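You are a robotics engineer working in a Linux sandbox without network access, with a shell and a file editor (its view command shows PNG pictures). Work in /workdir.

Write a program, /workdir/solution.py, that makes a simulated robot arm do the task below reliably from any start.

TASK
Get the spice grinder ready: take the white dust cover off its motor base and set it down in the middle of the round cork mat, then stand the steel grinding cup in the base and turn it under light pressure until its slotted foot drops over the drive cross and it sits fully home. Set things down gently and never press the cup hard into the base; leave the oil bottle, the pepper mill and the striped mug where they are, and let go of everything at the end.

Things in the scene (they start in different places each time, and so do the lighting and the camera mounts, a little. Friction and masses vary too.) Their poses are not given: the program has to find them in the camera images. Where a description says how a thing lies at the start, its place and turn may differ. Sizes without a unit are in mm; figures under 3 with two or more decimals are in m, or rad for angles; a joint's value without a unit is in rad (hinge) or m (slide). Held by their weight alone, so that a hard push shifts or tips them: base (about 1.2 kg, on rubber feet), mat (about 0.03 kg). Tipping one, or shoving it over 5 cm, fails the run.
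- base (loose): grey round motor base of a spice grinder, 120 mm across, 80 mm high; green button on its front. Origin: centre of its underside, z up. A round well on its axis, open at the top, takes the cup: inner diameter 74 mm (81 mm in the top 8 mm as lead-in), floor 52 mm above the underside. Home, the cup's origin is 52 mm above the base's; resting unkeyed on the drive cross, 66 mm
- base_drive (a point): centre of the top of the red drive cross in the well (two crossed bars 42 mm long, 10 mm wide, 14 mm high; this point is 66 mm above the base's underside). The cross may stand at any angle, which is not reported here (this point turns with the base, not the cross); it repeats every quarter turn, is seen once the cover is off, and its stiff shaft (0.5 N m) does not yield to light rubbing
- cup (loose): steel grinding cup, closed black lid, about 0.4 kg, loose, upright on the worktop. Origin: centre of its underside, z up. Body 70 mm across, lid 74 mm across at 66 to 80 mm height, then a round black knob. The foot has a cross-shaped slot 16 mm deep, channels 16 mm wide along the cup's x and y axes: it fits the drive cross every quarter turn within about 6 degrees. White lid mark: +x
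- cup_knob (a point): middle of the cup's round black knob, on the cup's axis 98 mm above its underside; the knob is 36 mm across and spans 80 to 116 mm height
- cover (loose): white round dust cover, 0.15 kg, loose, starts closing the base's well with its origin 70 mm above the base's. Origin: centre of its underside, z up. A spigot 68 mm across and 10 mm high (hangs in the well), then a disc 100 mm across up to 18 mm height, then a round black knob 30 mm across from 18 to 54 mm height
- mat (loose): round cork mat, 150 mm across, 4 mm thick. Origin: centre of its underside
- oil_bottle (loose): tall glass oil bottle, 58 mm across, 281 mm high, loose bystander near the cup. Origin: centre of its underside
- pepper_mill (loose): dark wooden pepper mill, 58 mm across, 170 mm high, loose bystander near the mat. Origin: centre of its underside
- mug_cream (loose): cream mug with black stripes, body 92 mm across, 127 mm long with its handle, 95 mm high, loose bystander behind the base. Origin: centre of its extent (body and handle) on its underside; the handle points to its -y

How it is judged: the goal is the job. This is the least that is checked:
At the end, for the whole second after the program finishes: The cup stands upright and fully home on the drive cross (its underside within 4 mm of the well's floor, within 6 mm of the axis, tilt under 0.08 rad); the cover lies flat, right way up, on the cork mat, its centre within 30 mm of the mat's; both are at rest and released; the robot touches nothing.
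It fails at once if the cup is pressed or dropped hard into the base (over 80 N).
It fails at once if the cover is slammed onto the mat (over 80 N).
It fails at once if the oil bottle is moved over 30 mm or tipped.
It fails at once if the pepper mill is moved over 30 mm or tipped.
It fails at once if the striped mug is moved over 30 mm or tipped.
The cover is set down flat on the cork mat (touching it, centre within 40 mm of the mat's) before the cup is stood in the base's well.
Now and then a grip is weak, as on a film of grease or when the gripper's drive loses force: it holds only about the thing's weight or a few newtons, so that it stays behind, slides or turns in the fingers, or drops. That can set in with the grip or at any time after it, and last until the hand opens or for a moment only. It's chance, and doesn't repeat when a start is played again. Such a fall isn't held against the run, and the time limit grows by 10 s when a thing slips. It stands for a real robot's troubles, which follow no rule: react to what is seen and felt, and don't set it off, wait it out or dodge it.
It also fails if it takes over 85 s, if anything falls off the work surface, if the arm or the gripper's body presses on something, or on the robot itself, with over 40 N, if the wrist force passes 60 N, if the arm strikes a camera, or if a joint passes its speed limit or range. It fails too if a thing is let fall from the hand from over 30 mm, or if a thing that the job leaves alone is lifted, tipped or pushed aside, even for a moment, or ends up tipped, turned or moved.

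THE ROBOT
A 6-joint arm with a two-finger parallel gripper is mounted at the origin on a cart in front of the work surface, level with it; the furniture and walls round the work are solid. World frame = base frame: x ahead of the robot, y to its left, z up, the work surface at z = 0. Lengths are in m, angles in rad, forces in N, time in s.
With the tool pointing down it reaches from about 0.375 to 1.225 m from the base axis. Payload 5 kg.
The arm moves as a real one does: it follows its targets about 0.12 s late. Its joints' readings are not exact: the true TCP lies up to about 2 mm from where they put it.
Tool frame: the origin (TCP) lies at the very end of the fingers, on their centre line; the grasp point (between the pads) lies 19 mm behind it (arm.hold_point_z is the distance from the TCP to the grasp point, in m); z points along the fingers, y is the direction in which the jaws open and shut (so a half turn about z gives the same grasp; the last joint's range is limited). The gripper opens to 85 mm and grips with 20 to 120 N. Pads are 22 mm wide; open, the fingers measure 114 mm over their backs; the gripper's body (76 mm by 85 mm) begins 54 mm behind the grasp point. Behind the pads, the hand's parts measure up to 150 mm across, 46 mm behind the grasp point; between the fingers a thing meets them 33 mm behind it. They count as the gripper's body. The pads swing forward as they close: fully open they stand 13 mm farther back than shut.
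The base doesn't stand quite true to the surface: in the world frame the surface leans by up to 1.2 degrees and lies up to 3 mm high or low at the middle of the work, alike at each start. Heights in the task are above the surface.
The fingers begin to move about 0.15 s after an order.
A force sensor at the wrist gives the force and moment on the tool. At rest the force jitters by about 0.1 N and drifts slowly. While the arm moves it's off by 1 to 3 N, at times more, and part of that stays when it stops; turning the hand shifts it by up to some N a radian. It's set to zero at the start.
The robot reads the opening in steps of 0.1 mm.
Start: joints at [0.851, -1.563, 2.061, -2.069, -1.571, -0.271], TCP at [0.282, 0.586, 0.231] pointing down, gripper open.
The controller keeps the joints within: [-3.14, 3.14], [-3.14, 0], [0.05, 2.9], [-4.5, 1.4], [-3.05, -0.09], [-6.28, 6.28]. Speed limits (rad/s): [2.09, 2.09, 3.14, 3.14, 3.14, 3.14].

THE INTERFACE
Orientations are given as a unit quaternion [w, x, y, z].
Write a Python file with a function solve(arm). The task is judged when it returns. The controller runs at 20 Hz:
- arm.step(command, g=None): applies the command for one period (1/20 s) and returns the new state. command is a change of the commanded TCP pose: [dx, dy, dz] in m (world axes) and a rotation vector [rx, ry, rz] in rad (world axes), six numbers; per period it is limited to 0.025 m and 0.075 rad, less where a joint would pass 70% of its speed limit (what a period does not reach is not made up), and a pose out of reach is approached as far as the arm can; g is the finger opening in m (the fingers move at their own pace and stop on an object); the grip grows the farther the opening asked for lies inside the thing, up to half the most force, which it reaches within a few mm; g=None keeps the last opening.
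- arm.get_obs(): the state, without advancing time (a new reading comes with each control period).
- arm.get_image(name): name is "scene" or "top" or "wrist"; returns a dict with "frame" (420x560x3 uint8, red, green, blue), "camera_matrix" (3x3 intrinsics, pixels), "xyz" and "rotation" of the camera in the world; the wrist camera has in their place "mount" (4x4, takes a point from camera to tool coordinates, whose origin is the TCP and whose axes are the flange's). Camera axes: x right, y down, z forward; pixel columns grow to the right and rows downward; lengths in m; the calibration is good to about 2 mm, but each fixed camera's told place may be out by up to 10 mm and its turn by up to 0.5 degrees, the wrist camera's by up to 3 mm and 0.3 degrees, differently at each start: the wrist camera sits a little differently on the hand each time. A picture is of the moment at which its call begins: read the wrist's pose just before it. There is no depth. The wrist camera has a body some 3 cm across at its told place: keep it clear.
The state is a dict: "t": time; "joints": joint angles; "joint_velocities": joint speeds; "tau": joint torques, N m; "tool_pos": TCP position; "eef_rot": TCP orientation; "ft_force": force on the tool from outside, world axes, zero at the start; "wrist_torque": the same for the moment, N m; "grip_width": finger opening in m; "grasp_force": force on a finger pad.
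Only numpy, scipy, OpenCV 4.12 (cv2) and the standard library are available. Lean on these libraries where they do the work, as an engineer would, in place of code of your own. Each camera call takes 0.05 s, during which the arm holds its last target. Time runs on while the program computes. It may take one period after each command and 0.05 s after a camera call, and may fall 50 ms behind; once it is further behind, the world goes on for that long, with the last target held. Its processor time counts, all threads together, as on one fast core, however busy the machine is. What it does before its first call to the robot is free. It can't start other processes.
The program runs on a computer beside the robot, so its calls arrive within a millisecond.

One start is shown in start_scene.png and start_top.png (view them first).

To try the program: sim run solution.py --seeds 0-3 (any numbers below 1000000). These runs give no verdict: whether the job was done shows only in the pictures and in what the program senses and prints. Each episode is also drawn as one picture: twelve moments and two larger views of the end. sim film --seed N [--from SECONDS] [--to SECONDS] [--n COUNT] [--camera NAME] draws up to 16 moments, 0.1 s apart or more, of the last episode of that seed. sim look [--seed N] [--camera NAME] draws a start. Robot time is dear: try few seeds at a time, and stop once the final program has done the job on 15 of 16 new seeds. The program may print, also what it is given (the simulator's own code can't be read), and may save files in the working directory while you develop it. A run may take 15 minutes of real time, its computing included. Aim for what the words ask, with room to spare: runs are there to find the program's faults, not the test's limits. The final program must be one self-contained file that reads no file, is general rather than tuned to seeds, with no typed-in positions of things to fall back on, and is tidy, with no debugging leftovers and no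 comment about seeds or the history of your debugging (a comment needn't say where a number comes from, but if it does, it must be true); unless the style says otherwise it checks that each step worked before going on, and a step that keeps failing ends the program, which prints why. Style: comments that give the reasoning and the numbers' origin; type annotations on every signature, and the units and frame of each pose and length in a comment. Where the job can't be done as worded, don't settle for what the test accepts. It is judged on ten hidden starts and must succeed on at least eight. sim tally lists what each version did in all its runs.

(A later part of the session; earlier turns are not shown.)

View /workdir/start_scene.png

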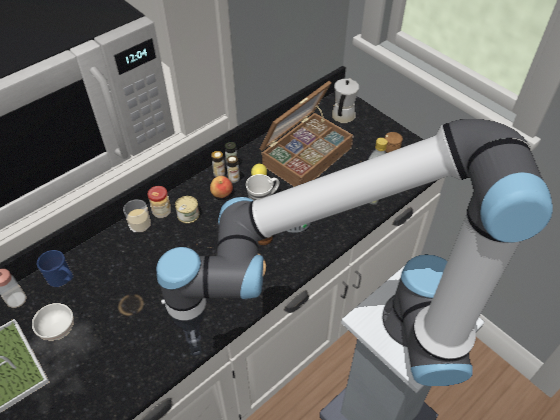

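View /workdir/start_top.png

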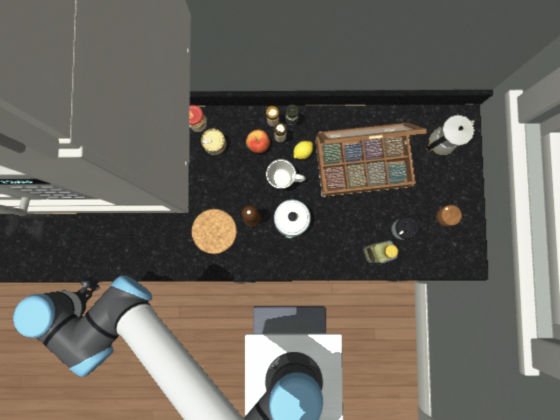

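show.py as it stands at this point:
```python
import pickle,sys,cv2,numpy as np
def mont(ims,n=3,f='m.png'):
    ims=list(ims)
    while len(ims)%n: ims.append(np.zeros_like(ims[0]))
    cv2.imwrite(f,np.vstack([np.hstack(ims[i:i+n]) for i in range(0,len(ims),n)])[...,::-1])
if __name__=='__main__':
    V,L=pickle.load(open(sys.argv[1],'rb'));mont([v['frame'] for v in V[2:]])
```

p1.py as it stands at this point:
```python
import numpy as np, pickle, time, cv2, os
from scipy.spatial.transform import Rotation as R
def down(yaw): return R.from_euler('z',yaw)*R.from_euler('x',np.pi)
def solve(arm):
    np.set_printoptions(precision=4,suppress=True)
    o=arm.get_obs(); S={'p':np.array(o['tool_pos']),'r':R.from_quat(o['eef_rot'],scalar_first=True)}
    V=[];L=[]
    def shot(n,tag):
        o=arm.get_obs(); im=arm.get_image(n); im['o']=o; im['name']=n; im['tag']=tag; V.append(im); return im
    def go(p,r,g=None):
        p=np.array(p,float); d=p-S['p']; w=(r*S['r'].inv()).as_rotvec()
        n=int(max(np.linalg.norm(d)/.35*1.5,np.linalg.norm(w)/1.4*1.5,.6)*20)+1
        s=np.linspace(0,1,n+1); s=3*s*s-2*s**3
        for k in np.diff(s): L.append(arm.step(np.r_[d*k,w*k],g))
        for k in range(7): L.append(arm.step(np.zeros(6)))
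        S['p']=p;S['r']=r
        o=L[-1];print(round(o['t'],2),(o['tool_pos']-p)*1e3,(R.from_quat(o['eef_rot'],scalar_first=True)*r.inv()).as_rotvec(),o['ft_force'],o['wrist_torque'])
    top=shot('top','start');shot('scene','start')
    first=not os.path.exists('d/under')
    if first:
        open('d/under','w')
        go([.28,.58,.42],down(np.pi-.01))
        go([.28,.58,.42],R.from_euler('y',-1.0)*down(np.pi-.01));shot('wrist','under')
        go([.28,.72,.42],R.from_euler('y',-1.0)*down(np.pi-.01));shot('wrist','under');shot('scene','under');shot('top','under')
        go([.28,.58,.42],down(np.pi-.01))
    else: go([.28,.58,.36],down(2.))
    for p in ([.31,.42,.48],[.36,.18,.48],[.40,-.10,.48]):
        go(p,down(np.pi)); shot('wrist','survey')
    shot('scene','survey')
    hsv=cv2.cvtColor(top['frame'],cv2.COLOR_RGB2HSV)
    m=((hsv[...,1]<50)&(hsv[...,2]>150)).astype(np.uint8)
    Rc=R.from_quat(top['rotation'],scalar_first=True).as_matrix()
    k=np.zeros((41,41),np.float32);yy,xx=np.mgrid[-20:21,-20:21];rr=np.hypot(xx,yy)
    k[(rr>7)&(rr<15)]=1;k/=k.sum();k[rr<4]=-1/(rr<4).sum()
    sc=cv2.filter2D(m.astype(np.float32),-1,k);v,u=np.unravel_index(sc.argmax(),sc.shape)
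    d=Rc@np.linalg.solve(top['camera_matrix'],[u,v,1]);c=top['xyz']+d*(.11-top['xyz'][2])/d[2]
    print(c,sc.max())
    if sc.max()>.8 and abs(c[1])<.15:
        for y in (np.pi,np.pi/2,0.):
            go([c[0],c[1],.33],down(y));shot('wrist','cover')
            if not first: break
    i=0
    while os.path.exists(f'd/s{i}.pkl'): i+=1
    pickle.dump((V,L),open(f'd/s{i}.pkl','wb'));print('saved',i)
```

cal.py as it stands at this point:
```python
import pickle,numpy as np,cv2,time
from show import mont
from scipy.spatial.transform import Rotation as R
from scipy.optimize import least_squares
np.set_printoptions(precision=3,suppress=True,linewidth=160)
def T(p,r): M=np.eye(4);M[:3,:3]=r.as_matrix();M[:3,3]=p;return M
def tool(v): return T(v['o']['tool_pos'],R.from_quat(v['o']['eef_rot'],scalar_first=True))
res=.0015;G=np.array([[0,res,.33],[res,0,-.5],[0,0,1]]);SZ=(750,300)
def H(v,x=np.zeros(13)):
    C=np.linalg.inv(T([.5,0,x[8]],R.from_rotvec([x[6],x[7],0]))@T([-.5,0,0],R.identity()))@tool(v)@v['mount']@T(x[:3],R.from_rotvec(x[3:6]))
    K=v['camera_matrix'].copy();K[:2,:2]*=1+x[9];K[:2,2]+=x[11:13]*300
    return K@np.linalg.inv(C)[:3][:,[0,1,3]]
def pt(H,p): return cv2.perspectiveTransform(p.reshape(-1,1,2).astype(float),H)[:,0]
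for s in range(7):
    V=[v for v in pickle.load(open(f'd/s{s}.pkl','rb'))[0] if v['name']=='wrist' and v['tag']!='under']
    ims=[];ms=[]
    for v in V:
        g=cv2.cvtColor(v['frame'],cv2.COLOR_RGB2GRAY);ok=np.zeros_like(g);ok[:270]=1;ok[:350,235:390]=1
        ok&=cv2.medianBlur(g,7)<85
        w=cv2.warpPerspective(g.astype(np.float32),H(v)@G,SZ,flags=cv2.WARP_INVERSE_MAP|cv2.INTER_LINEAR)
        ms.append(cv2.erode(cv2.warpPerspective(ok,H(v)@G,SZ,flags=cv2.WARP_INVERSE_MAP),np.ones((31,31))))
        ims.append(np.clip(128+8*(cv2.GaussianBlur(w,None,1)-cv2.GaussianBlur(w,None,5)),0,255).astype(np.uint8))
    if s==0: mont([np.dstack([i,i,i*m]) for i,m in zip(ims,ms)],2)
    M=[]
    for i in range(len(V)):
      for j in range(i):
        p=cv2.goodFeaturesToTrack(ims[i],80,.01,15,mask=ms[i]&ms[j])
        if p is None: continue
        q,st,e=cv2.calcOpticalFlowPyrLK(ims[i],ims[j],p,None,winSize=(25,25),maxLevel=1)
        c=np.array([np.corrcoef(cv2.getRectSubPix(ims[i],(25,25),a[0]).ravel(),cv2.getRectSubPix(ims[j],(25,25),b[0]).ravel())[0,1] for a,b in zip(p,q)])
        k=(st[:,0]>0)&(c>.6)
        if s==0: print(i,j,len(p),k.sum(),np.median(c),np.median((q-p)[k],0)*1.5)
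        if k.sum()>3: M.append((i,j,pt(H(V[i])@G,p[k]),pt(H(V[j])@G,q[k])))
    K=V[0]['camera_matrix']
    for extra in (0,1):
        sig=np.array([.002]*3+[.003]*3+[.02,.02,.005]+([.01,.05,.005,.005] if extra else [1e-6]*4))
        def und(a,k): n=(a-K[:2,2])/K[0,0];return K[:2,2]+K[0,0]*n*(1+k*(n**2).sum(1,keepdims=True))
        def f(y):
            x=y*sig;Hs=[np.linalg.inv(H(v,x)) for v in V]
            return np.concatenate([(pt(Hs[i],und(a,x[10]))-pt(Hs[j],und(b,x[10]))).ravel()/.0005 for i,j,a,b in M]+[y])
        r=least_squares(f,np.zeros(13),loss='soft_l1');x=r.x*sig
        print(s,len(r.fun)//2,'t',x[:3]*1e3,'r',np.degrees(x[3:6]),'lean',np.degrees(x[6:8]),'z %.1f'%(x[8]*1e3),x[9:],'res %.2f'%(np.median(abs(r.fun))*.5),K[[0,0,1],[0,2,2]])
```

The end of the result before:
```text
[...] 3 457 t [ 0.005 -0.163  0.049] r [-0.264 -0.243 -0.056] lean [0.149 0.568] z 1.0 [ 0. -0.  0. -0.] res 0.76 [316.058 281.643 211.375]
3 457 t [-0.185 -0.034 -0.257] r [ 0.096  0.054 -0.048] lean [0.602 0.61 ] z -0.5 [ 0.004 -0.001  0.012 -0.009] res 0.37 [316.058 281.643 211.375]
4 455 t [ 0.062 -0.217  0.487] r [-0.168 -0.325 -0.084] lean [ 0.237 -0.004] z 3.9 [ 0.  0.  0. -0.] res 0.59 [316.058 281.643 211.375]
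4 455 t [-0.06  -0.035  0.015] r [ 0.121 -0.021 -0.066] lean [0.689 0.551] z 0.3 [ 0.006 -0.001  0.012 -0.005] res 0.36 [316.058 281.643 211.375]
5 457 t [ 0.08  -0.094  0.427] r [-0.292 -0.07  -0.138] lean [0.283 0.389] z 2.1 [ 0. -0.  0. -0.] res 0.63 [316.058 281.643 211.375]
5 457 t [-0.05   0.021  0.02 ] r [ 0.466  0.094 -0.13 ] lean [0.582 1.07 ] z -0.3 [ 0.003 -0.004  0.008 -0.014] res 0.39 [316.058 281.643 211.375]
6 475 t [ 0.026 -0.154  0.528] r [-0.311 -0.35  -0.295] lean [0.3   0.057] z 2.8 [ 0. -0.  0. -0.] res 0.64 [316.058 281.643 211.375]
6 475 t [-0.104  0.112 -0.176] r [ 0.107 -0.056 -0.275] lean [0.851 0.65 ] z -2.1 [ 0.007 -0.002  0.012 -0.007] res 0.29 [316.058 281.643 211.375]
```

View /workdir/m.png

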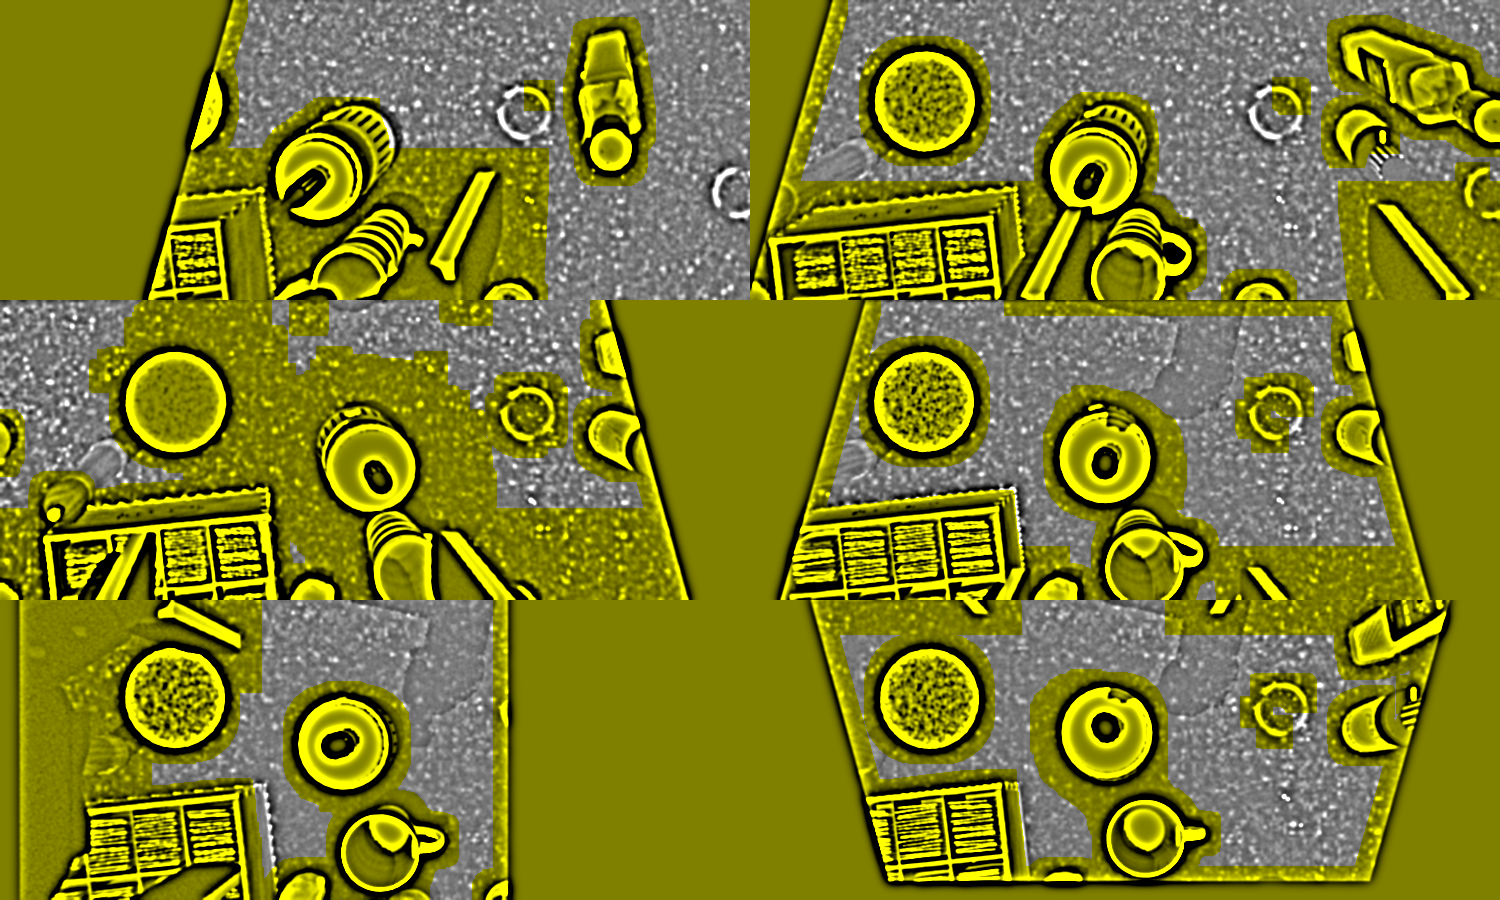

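```bash
cd /workdir; python3 - <<'E'
import pickle,numpy as np
from scipy.spatial.transform import Rotation as R
V,L=pickle.load(open('d/s2.pkl','rb'));c=V[0]
def pl(u,z):
    r=R.from_quat(c['rotation'],scalar_first=True).as_matrix();d=r@np.linalg.solve(c['camera_matrix'],[(u[0]-1216)/1.6+140,u[1]/1.6+80,1]);return (c['xyz']+d*(z-c['xyz'][2])/d[2]).round(3)
print('cover',pl((1459,250),.11),'cup',pl((1574,237),.1),'bottle',pl((1652,199),.28),'mat',pl((1345,255),0),'mill',pl((1266,232),.17))
s=open('p1.py').read()
s=s[:s.index("    first=")]+'''
    go([.28,.58,.36],down(2.))
    go([.33,.42,.46],down(np.pi))
    for k in range(36):
        L.append(arm.step([.002,-.015*min(1,(k+1)/4,(36-k)/4),0,0,0,0])); S['p']=S['p']+[.002,-.015*min(1,(k+1)/4,(36-k)/4),0]
        if k%9==5: shot('wrist','moving')
    for y in (3.1,1.55,0.,-1.5): go([.42,.12,.42],down(y));shot('wrist','cal')
    for a in ([.35,0,0],[-.35,0,0],[0,-.35,0]): go([.42,.12,.38],R.from_rotvec(a)*down(-1.5));shot('wrist','cal')
    for y in (-1.5,0,1.55,3.1): go([.452,.03,.20],down(y));shot('wrist','cover')
    for y in (3.1,2.,1.): go([.475,-.19,.20],down(y));shot('wrist','cup')
    pickle.dump((V,L),open('d/c0.pkl','wb'))
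'''
open('p2.py','w').write(s)
E
```

```text
cover [0.453 0.006 0.11 ] cup [ 0.472 -0.228  0.1  ] bottle [ 0.529 -0.341  0.28 ] mat [0.453 0.25  0.   ] mill [0.497 0.38  0.17 ]
```

```bash
cd /workdir; sed -i 's/\[.452,.03,.20\]/[.453,.006,.20]/; s/\[.475,-.19,.20\]/[.47,-.225,.20]/; s/\[0,-.35,0\]/[0,.35,0]/; s/\[.42,.12,.38\]/[.42,.08,.38]/' p2.py; sim run p2.py --seeds 2; python3 show.py d/c0.pkl;  python3 -c "
from show import *
V,L=pickle.load(open(f'd/c0.pkl','rb'))
mont([V[i]['frame'] for i in (3,4,6,10,12,13,14,15,16,17,18,19)],3)"
```

View /workdir/m.png

```text
seed 2: ran (29.15 s)
  peaks (forces smoothed over 0.04 s; joint_speed as a share of its limit): {'wrist_N': 2.41, 'joint_speed': 0.53}
  printed:
    1.4 [0.024  0.006  0.0279] [ 0.0001 -0.0001 -0.0003] [ 0.1103  0.363  -0.0133] [0.0004 0.0049 0.0089]
    3.0 [ 0.0217 -0.0008  0.0259] [ 0.      0.     -0.0003] [-0.1163  0.3348 -0.0288] [ 0.0011 -0.002   0.009 ]
    6.25 [-0.0038 -0.0213  0.038 ] [-0.     -0.      0.0001] [-0.0677  0.0717 -0.1199] [ 0.0095  0.0001 -0.0051]
    8.35 [0.0373 0.0009 0.0328] [ 0.     -0.0001  0.0002] [0.0656 0.03   0.2437] [ 0.0094 -0.0003 -0.0027]
    10.45 [ 0.0404 -0.0023  0.0148] [-0.     -0.      0.0002] [-0.23   -0.372  -0.1679] [ 0.0161 -0.0102  0.0027]
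    12.5 [0.028  0.0086 0.0037] [-0.     -0.      0.0002] [-0.3798 -0.3513 -0.1263] [0.0071 0.0015 0.006 ]
    13.55 [ 0.019  -0.0241 -0.0001] [-0.0002  0.0001 -0.0001] [-0.5646 -0.1565 -0.092 ] [-0.6903 -0.0061  0.005 ]
    14.75 [ 0.0025  0.0407 -0.0162] [0.0003 0.0001 0.0001] [-0.1564 -0.0906  0.0534] [ 0.7127 -0.0143 -0.0002]
    15.8 [ 0.0873 -0.0379 -0.0115] [-0.0003 -0.0002 -0.    ] [-0.477   0.2064  0.2662] [ 0.0034 -0.7173 -0.0039]
    17.05 [-0.0233  0.0288  0.0259] [ 0.      0.0002 -0.0001] [-0.4816 -0.0831  0.0062] [ 0.0055 -0.0115  0.0017]
    19.1 [ 0.0245 -0.0053  0.0161] [-0.     -0.     -0.0002] [-0.3458 -0.0113  0.1305] [ 0.0172 -0.0032 -0.0073]
    21.2 [0.0289 0.0002 0.0064] [ 0.      0.     -0.0002] [-0.071   0.223  -0.0193] [ 0.0121 -0.0037 -0.0042]
    23.3 [ 0.0169 -0.0155  0.0135] [-0.      0.     -0.0002] [-0.2694  0.2771  0.3473] [ 0.0139 -0.0076  0.006 ]
    24.7 [0.0085 0.0303 0.0014] [ 0.      0.     -0.0001] [-0.0087  0.2299  0.003 ] [ 0.0115 -0.0259  0.0014]
    26.3 [ 0.0376 -0.0056  0.0293] [ 0.     -0.      0.0002] [0.033  0.0207 0.1525] [ 0.0141 -0.015  -0.0056]
    27.8 [0.0216 0.009  0.0162] [ 0.     -0.      0.0002] [ 0.0805 -0.0935  0.0622] [ 0.0127 -0.0088 -0.0005]
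seed 2 drawn, picture: /workdir/pics/film_9_2.png
1 run
```

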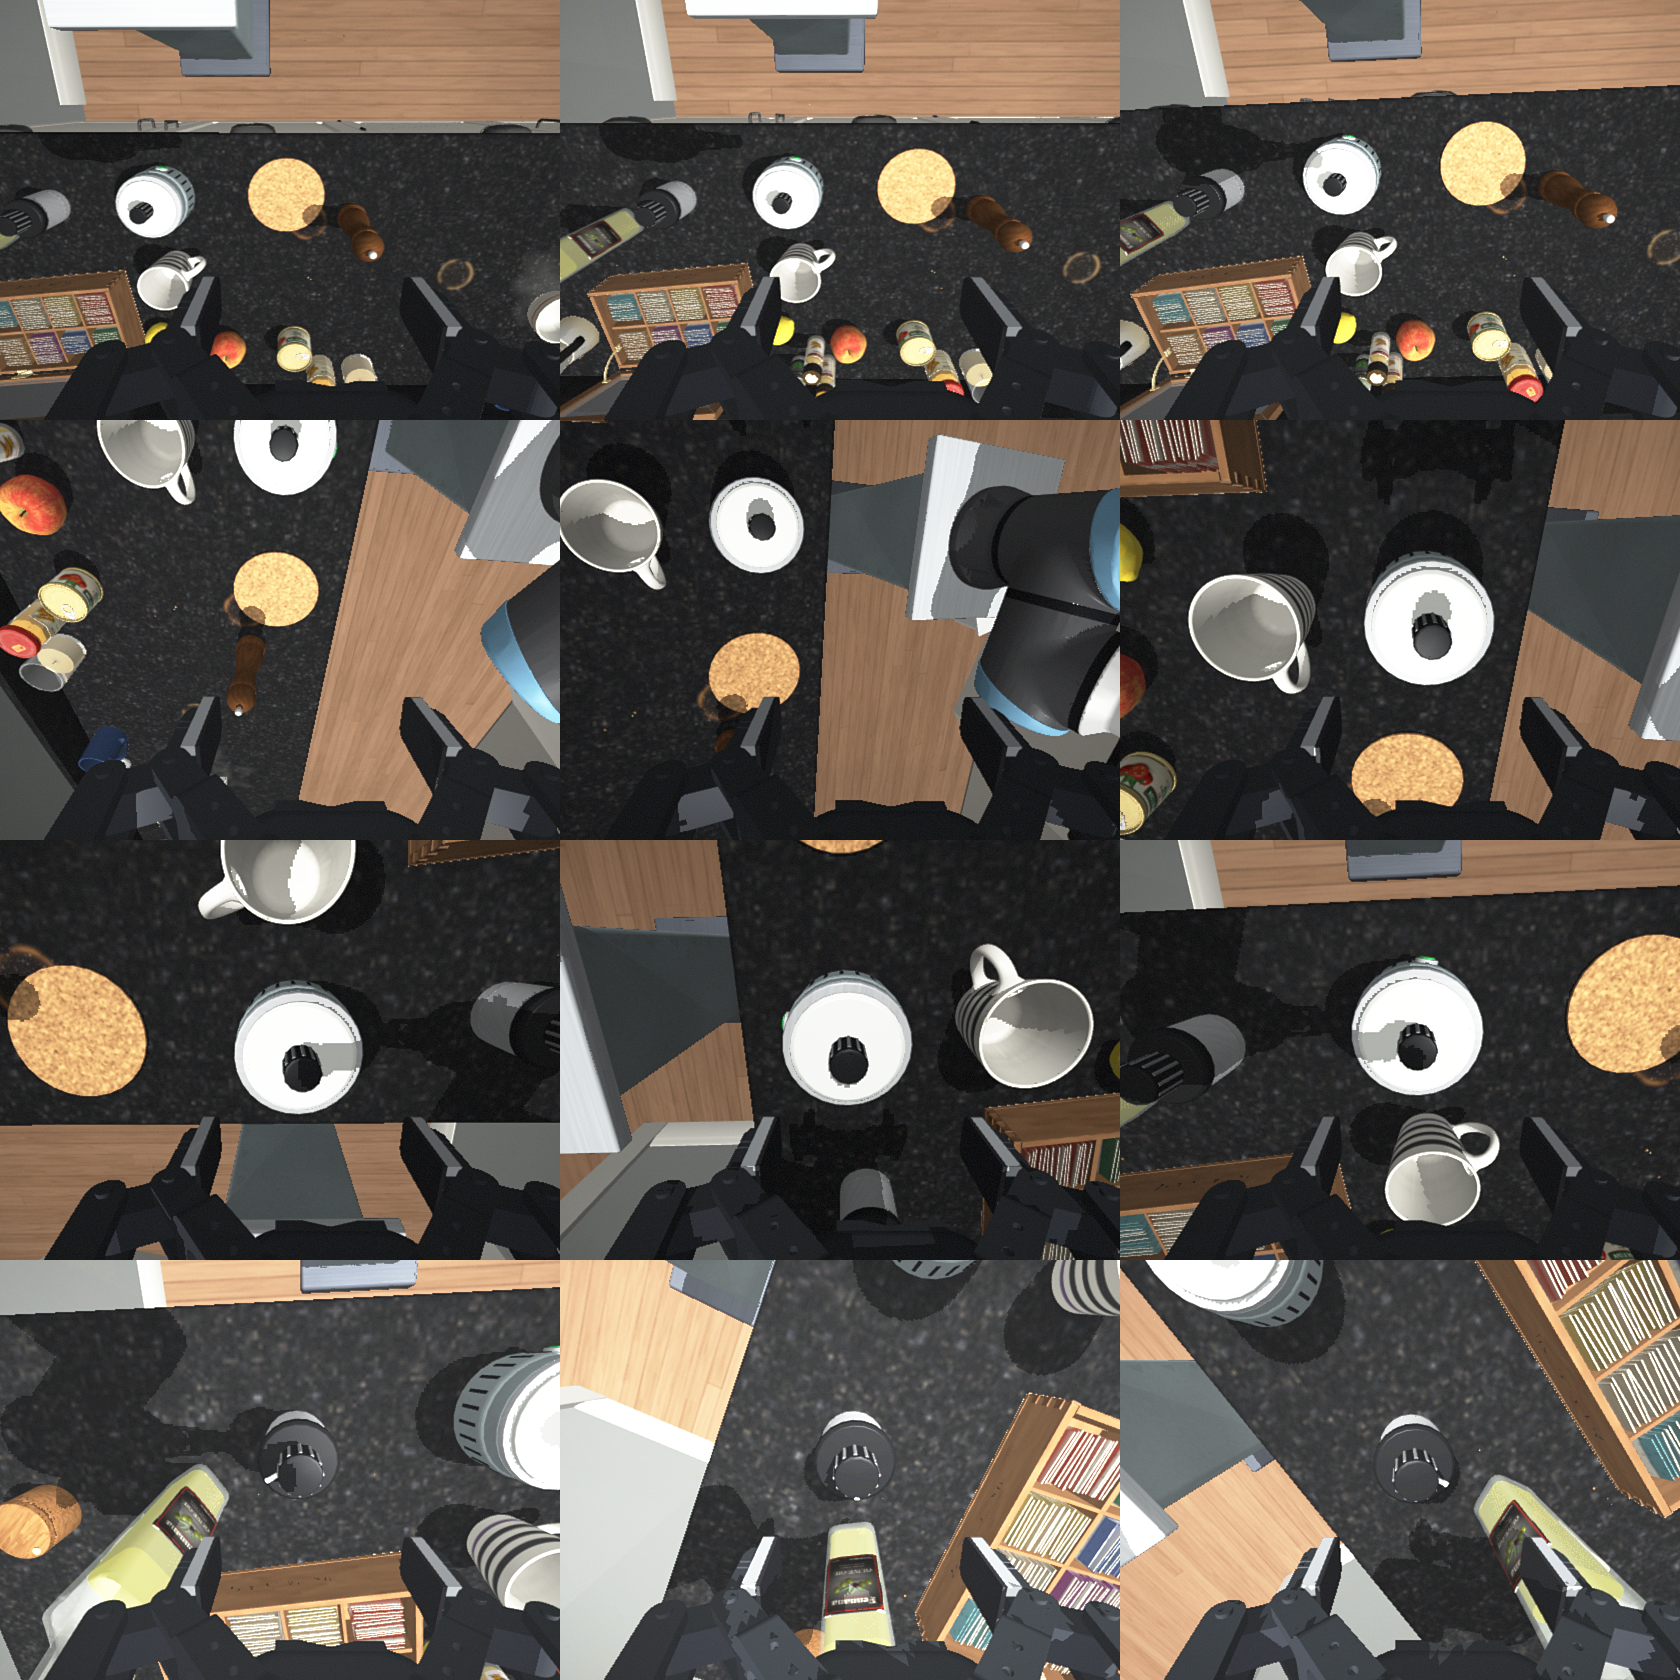

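```bash
cd /workdir; cat > cal2.py <<'E'
exec(open('cal.py').read().split('for s in range(7)')[0])
def fk(q):
    M=np.diag([-1.,-1,1,1])
    for t,d,a,al in zip(q,[.181,0,0,.174,.12,.1166],[0,-.613,-.571,0,0,0],[np.pi/2,0,0,np.pi/2,-np.pi/2,0]):
        M=M@T([0,0,d],R.from_euler('z',t))@T([a,0,0],R.from_euler('x',al))
    return M
def match(V):
    ims=[];ms=[]
    for v in V:
        g=cv2.cvtColor(v['frame'],cv2.COLOR_RGB2GRAY);ok=np.zeros_like(g);ok[:270]=1;ok[:350,235:390]=1
        ok&=cv2.medianBlur(g,7)<85
        w=cv2.warpPerspective(g.astype(np.float32),H(v)@G,SZ,flags=cv2.WARP_INVERSE_MAP|cv2.INTER_LINEAR)
        ms.append(cv2.erode(cv2.warpPerspective(ok,H(v)@G,SZ,flags=cv2.WARP_INVERSE_MAP),np.ones((31,31))))
        ims.append(np.clip(128+300*(cv2.GaussianBlur(w,None,1)/(1+cv2.GaussianBlur(w,None,4))-1),0,255).astype(np.uint8))
    M=[]
    for i in range(len(V)):
      for j in range(i):
        p=cv2.goodFeaturesToTrack(ims[i],40,.01,20,mask=ms[i]&ms[j])
        if p is None: continue
        q,st,e=cv2.calcOpticalFlowPyrLK(ims[i],ims[j],p,None,winSize=(21,21),maxLevel=1)
        c=np.array([np.corrcoef(cv2.getRectSubPix(ims[i],(25,25),a[0]).ravel(),cv2.getRectSubPix(ims[j],(25,25),b[0]).ravel())[0,1] for a,b in zip(p,q)])
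        k=(st[:,0]>0)&(c>.85)
        if k.sum()>3: M.append((i,j,pt(H(V[i])@G,p[k]),pt(H(V[j])@G,q[k])))
    return M
for fn in ('c0','s0'):
  V=[v for v in pickle.load(open(f'd/{fn}.pkl','rb'))[0] if v['name']=='wrist' and v['tag']!='under']
  print(np.linalg.inv(fk(V[0]['o']['joints']))@tool(V[0]),np.linalg.inv(fk(V[-1]['o']['joints']))@tool(V[-1]),V[0]['mount'],sep='\n')
  M=match(V);K=V[0]['camera_matrix']
  for intr,k1,jo in ((0,0,0),(1,0,0),(1,1,0),(0,0,1),(1,0,1),(1,1,1)):
    sig=np.array([.003]*3+[.005]*3+[.02,.02,.005]+[.01*intr,.05*k1,.01*intr,.01*intr]+[.002*jo]*6)+1e-8
    def und(a,k): n=(a-K[:2,2])/K[0,0];return K[:2,2]+K[0,0]*n*(1+k*(n**2).sum(1,keepdims=True))
    F=[np.linalg.inv(fk(v['o']['joints']))@tool(v)@v['mount'] for v in V]
    def f(y):
        x=y*sig;P=np.linalg.inv(T([.5,0,x[8]],R.from_rotvec([x[6],x[7],0]))@T([-.5,0,0],R.identity()));E=T(x[:3],R.from_rotvec(x[3:6]))
        K2=K.copy();K2[:2,:2]*=1+x[9];K2[:2,2]+=x[11:13]*300
        Hs=[np.linalg.inv(K2@np.linalg.inv(P@fk(v['o']['joints']+x[13:])@Fv@E)[:3][:,[0,1,3]]) for v,Fv in zip(V,F)]
        return np.concatenate([(pt(Hs[i],und(a,x[10]))-pt(Hs[j],und(b,x[10]))).ravel()/.0005 for i,j,a,b in M]+[y])
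    r=least_squares(f,np.zeros(19),loss='soft_l1');x=r.x*sig
    print(len(r.fun)//2,'t',x[:3]*1e3,'r',np.degrees(x[3:6]),'lean',np.degrees(x[6:8]),'z %.1f'%(x[8]*1e3),x[9:11],x[11:13]*300,x[13:]*1e3,'res %.3f'%(np.median(abs(r.fun))*.5))
E
python3 cal2.py 2>&1 | grep -v -i -E "warn|c /="
```

```text
[[ 0.     1.    -0.    -0.   ]
 [-1.     0.     0.     0.   ]
 [ 0.     0.     1.     0.173]
 [ 0.     0.     0.     1.   ]]
[[ 0.     1.    -0.     0.   ]
 [-1.     0.     0.    -0.   ]
 [ 0.     0.     1.     0.173]
 [ 0.     0.     0.     1.   ]]
[[-0.001 -0.948 -0.318  0.081]
 [ 1.    -0.    -0.001 -0.014]
 [ 0.001 -0.318  0.948 -0.143]
 [ 0.     0.     0.     1.   ]]
3017 t [-0.657 -3.39  -2.507] r [-0.152  0.11  -0.257] lean [0.966 0.293] z 0.3 [-0. -0.] [-0.  0.] [ 0. -0. -0. -0.  0. -0.] res 0.798
3017 t [-0.777 -3.678 -2.54 ] r [ 0.075  0.061 -0.241] lean [0.987 0.343] z 0.3 [ 0.001 -0.   ] [-0.344 -1.492] [ 0.  0.  0. -0. -0. -0.] res 0.761
3017 t [-0.718 -3.568 -2.537] r [ 0.197  0.034 -0.244] lean [0.983 0.333] z 0.2 [-0.001 -0.006] [-0.469 -2.12 ] [-0.  0.  0. -0. -0.  0.] res 0.725
3017 t [ 0.127 -3.162 -1.378] r [-0.042 -0.028  0.09 ] lean [0.47  0.274] z -1.6 [-0. -0.] [ 0. -0.] [-0.263  2.481 -0.97  -5.462 -3.553  0.283] res 0.227
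3017 t [-0.08  -3.136 -1.617] r [-0.052 -0.073  0.087] lean [0.455 0.288] z -1.6 [ 0.001 -0.   ] [-0.407  0.085] [-0.335  2.284 -0.872 -5.501 -3.517  0.31 ] res 0.235
3017 t [-0.08  -3.115 -1.676] r [-0.041 -0.076  0.087] lean [0.459 0.297] z -1.7 [ 0.    -0.001] [-0.428  0.028] [-0.32   2.494 -0.89  -5.486 -3.534  0.31 ] res 0.235
[[ 0.     1.    -0.     0.   ]
 [-1.     0.     0.     0.   ]
 [ 0.     0.     1.     0.173]
 [ 0.     0.     0.     1.   ]]
[[ 0.     1.     0.    -0.   ]
 [-1.     0.     0.     0.   ]
 [ 0.    -0.     1.     0.173]
 [ 0.     0.     0.     1.   ]]
[[-0.001 -0.948 -0.318  0.081]
 [ 1.    -0.    -0.001 -0.014]
 [ 0.001 -0.318  0.948 -0.143]
 [ 0.     0.     0.     1.   ]]
452 t [ 4.941 -4.     0.047] r [-0.249 -0.131 -0.135] lean [0.297 0.444] z 2.4 [ 0. -0.] [ 0. -0.] [ 0. -0. -0. -0. -0. -0.] res 0.616
452 t [ 7.829 -5.621 -1.147] r [-0.122  0.082 -0.131] lean [0.522 0.489] z -0.2 [ 0.007 -0.   ] [ 3.07 -1.32] [-0.  0.  0. -0.  0.  0.] res 0.397
452 t [ 7.976 -5.432 -0.968] r [-0.023  0.085 -0.128] lean [0.552 0.535] z 0.2 [ 0.005 -0.003] [ 3.174 -1.851] [-0. -0. -0. -0. -0.  0.] res 0.372
452 t [ 2.999 -2.175 -1.219] r [0.014 0.024 0.356] lean [0.361 0.219] z -0.8 [0. 0.] [0. 0.] [ 0.     1.582 -0.905 -5.491 -3.658  0.696] res 0.072
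452 t [ 2.981 -1.956 -0.805] r [0.061 0.026 0.353] lean [0.366 0.213] z -0.6 [-0.001 -0.   ] [-0.003 -0.187] [ 0.     1.273 -0.65  -5.754 -3.596  0.69 ] res 0.072
452 t [ 2.98  -1.951 -0.808] r [0.062 0.026 0.353] lean [0.366 0.214] z -0.6 [-0.001 -0.   ] [-0.005 -0.186] [-0.     1.29  -0.645 -5.762 -3.598  0.69 ] res 0.072
```

```bash
cd /workdir; sed -i "s/v\['tag'\]!='under'/v['tag'] not in ('under','moving')/; s/((0,0,0),(1,0,0),(1,1,0),(0,0,1),(1,0,1),(1,1,1))/((0,0,1),)/; s/('c0','s0')/('c0','s0','s1','s2','s3','s4','s5','s6')/; /print(np.linalg.inv(fk/d" cal2.py; python3 cal2.py 2>&1 | grep -v -i -E "warn|c /="
python3 -c "
from show import *
V,L=pickle.load(open(f'd/c0.pkl','rb'))
ims=[cv2.resize(V[i]['frame'][120:280,220:380],None,fx=3.5,fy=3.5,interpolation=cv2.INTER_CUBIC) for i in (14,17,18,19)]
ims.append(cv2.resize(V[16]['frame'][130:290,0:160],None,fx=3.5,fy=3.5,interpolation=cv2.INTER_CUBIC))
ims.append(cv2.resize(cv2.imread('pics/look_13.png')[200:360,400:560,::-1],None,fx=3.5,fy=3.5,interpolation=cv2.INTER_CUBIC))
mont(ims,3)"
for s in $(seq 12 35); do sim look --seed $s --camera top >/dev/null; done; python3 -c "
from show import *
import glob,re
fs=sorted(glob.glob('pics/look_*'),key=lambda f:int(re.findall(r'\d+',f)[0]))[-24:]
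mont([cv2.resize(cv2.imread(f)[120:300,100:500,::-1],None,fx=1.2,fy=1.2) for f in fs],4,'m2.png')"
```

View /workdir/m.png

View /workdir/m2.png

```text
1537 t [ 0.712 -3.187 -1.42 ] r [-0.046 -0.114  0.114] lean [0.353 0.181] z -1.4 [-0.  0.] [ 0. -0.] [-0.259 -0.159  0.503 -5.835 -3.627  0.423] res 0.068
452 t [ 2.999 -2.175 -1.219] r [0.014 0.024 0.356] lean [0.361 0.219] z -0.8 [0. 0.] [0. 0.] [ 0.     1.582 -0.905 -5.491 -3.658  0.696] res 0.072
199 t [-0.024  0.029 -0.009] r [-0.029  0.197  0.389] lean [0.367 0.134] z -0.2 [-0.  0.] [-0.  0.] [-0.     0.872 -1.966 -4.517 -3.33   0.479] res 0.052
177 t [-0.061  0.143 -0.396] r [-0.092 -0.106  0.119] lean [0.377 0.168] z -1.3 [-0.  0.] [-0.  0.] [-0.036  1.293 -0.913 -5.329 -3.518  0.383] res 0.069
215 t [-0.044  0.314 -0.817] r [-0.013 -0.028  0.392] lean [0.345 0.136] z -2.8 [-0.  0.] [0. 0.] [ 0.001  1.757 -2.969 -4.239 -3.027  0.67 ] res 0.062
187 t [-0.041  0.062 -0.128] r [ 0.074 -0.125  0.388] lean [0.349 0.16 ] z -0.5 [-0. -0.] [-0.  0.] [-0.001  1.093 -1.501 -4.877 -3.335  0.761] res 0.055
194 t [-0.071  0.187 -0.525] r [-0.114  0.098  0.349] lean [0.358 0.135] z -1.7 [-0. -0.] [0. 0.] [-0.002  1.024 -1.828 -4.544 -3.261  0.517] res 0.068
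239 t [-0.028  0.143 -0.44 ] r [-0.051 -0.232  0.181] lean [0.375 0.155] z -1.5 [-0.  0.] [-0. -0.] [-0.001  0.281 -0.461 -5.162 -3.553  0.588] res 0.063
```

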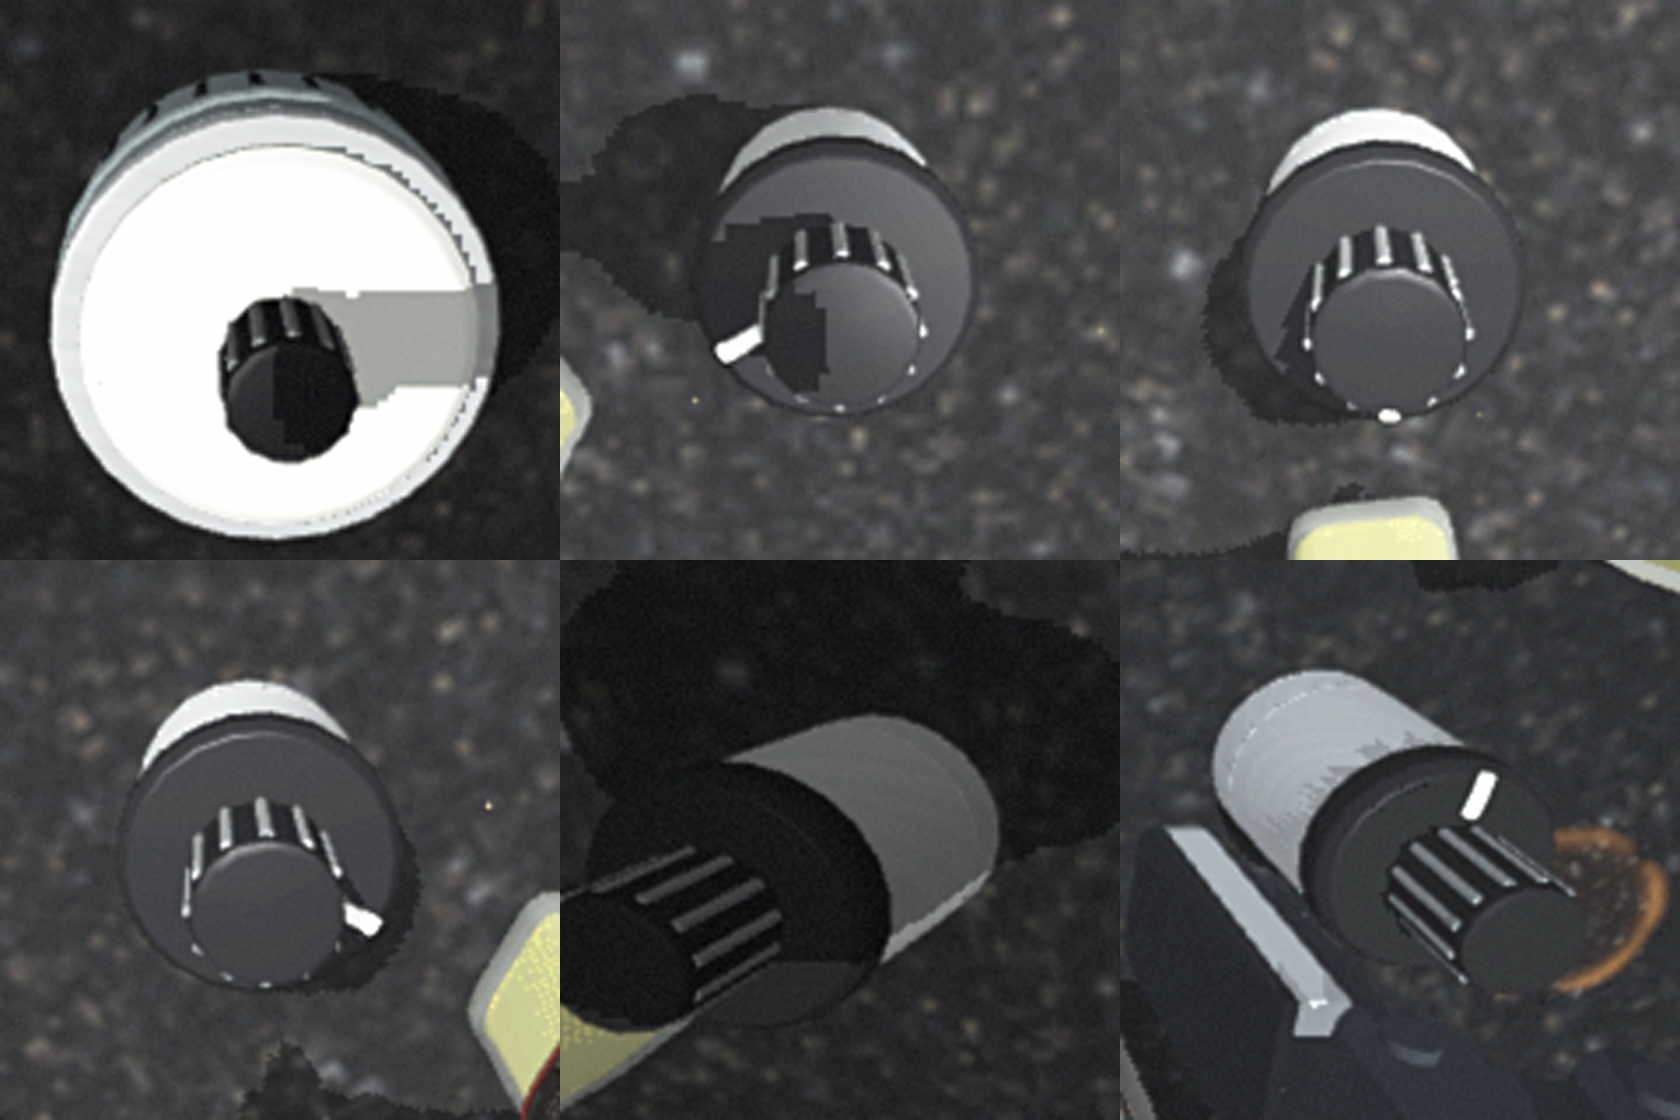

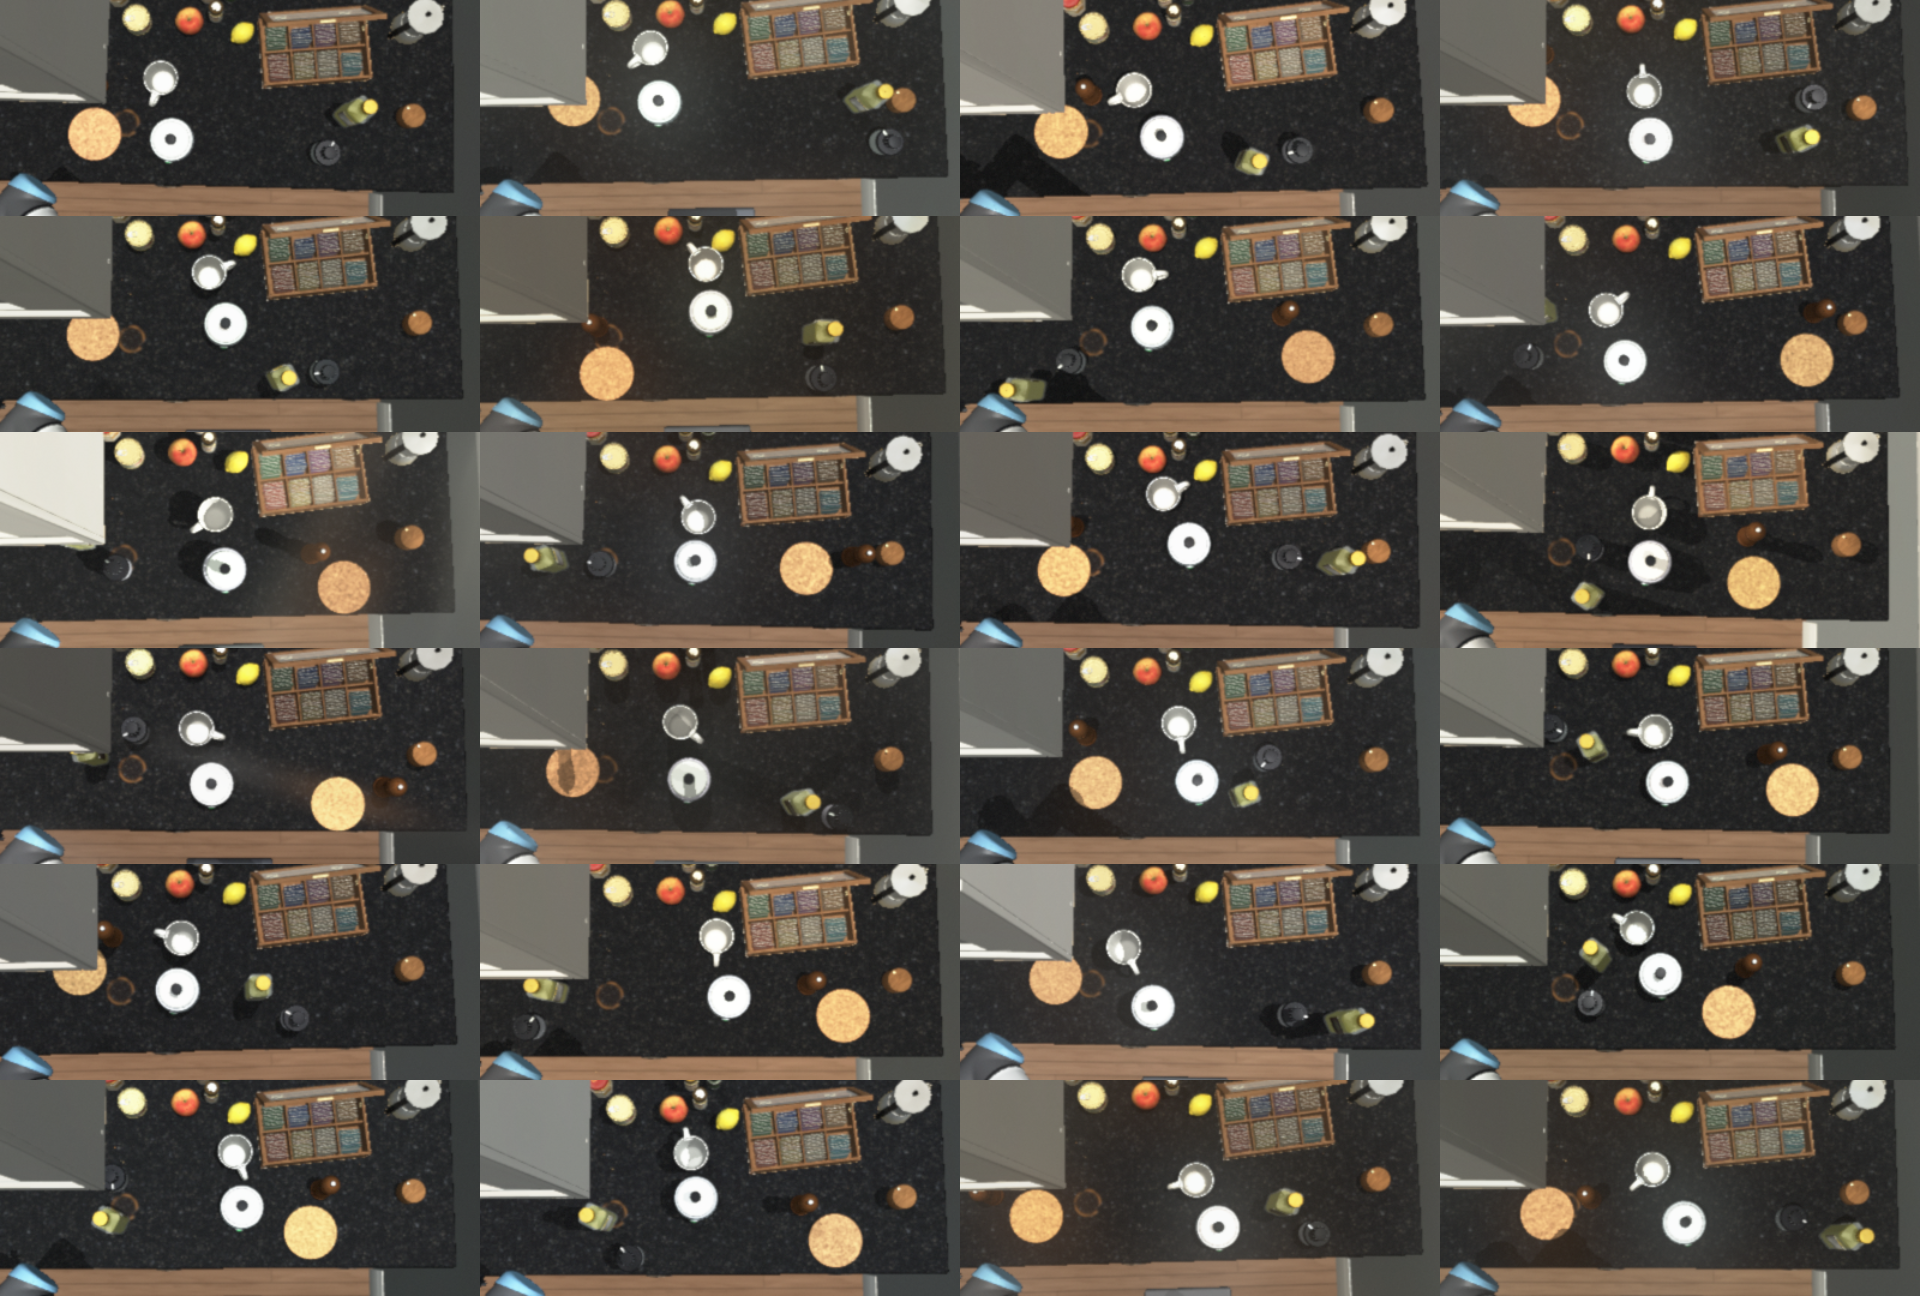

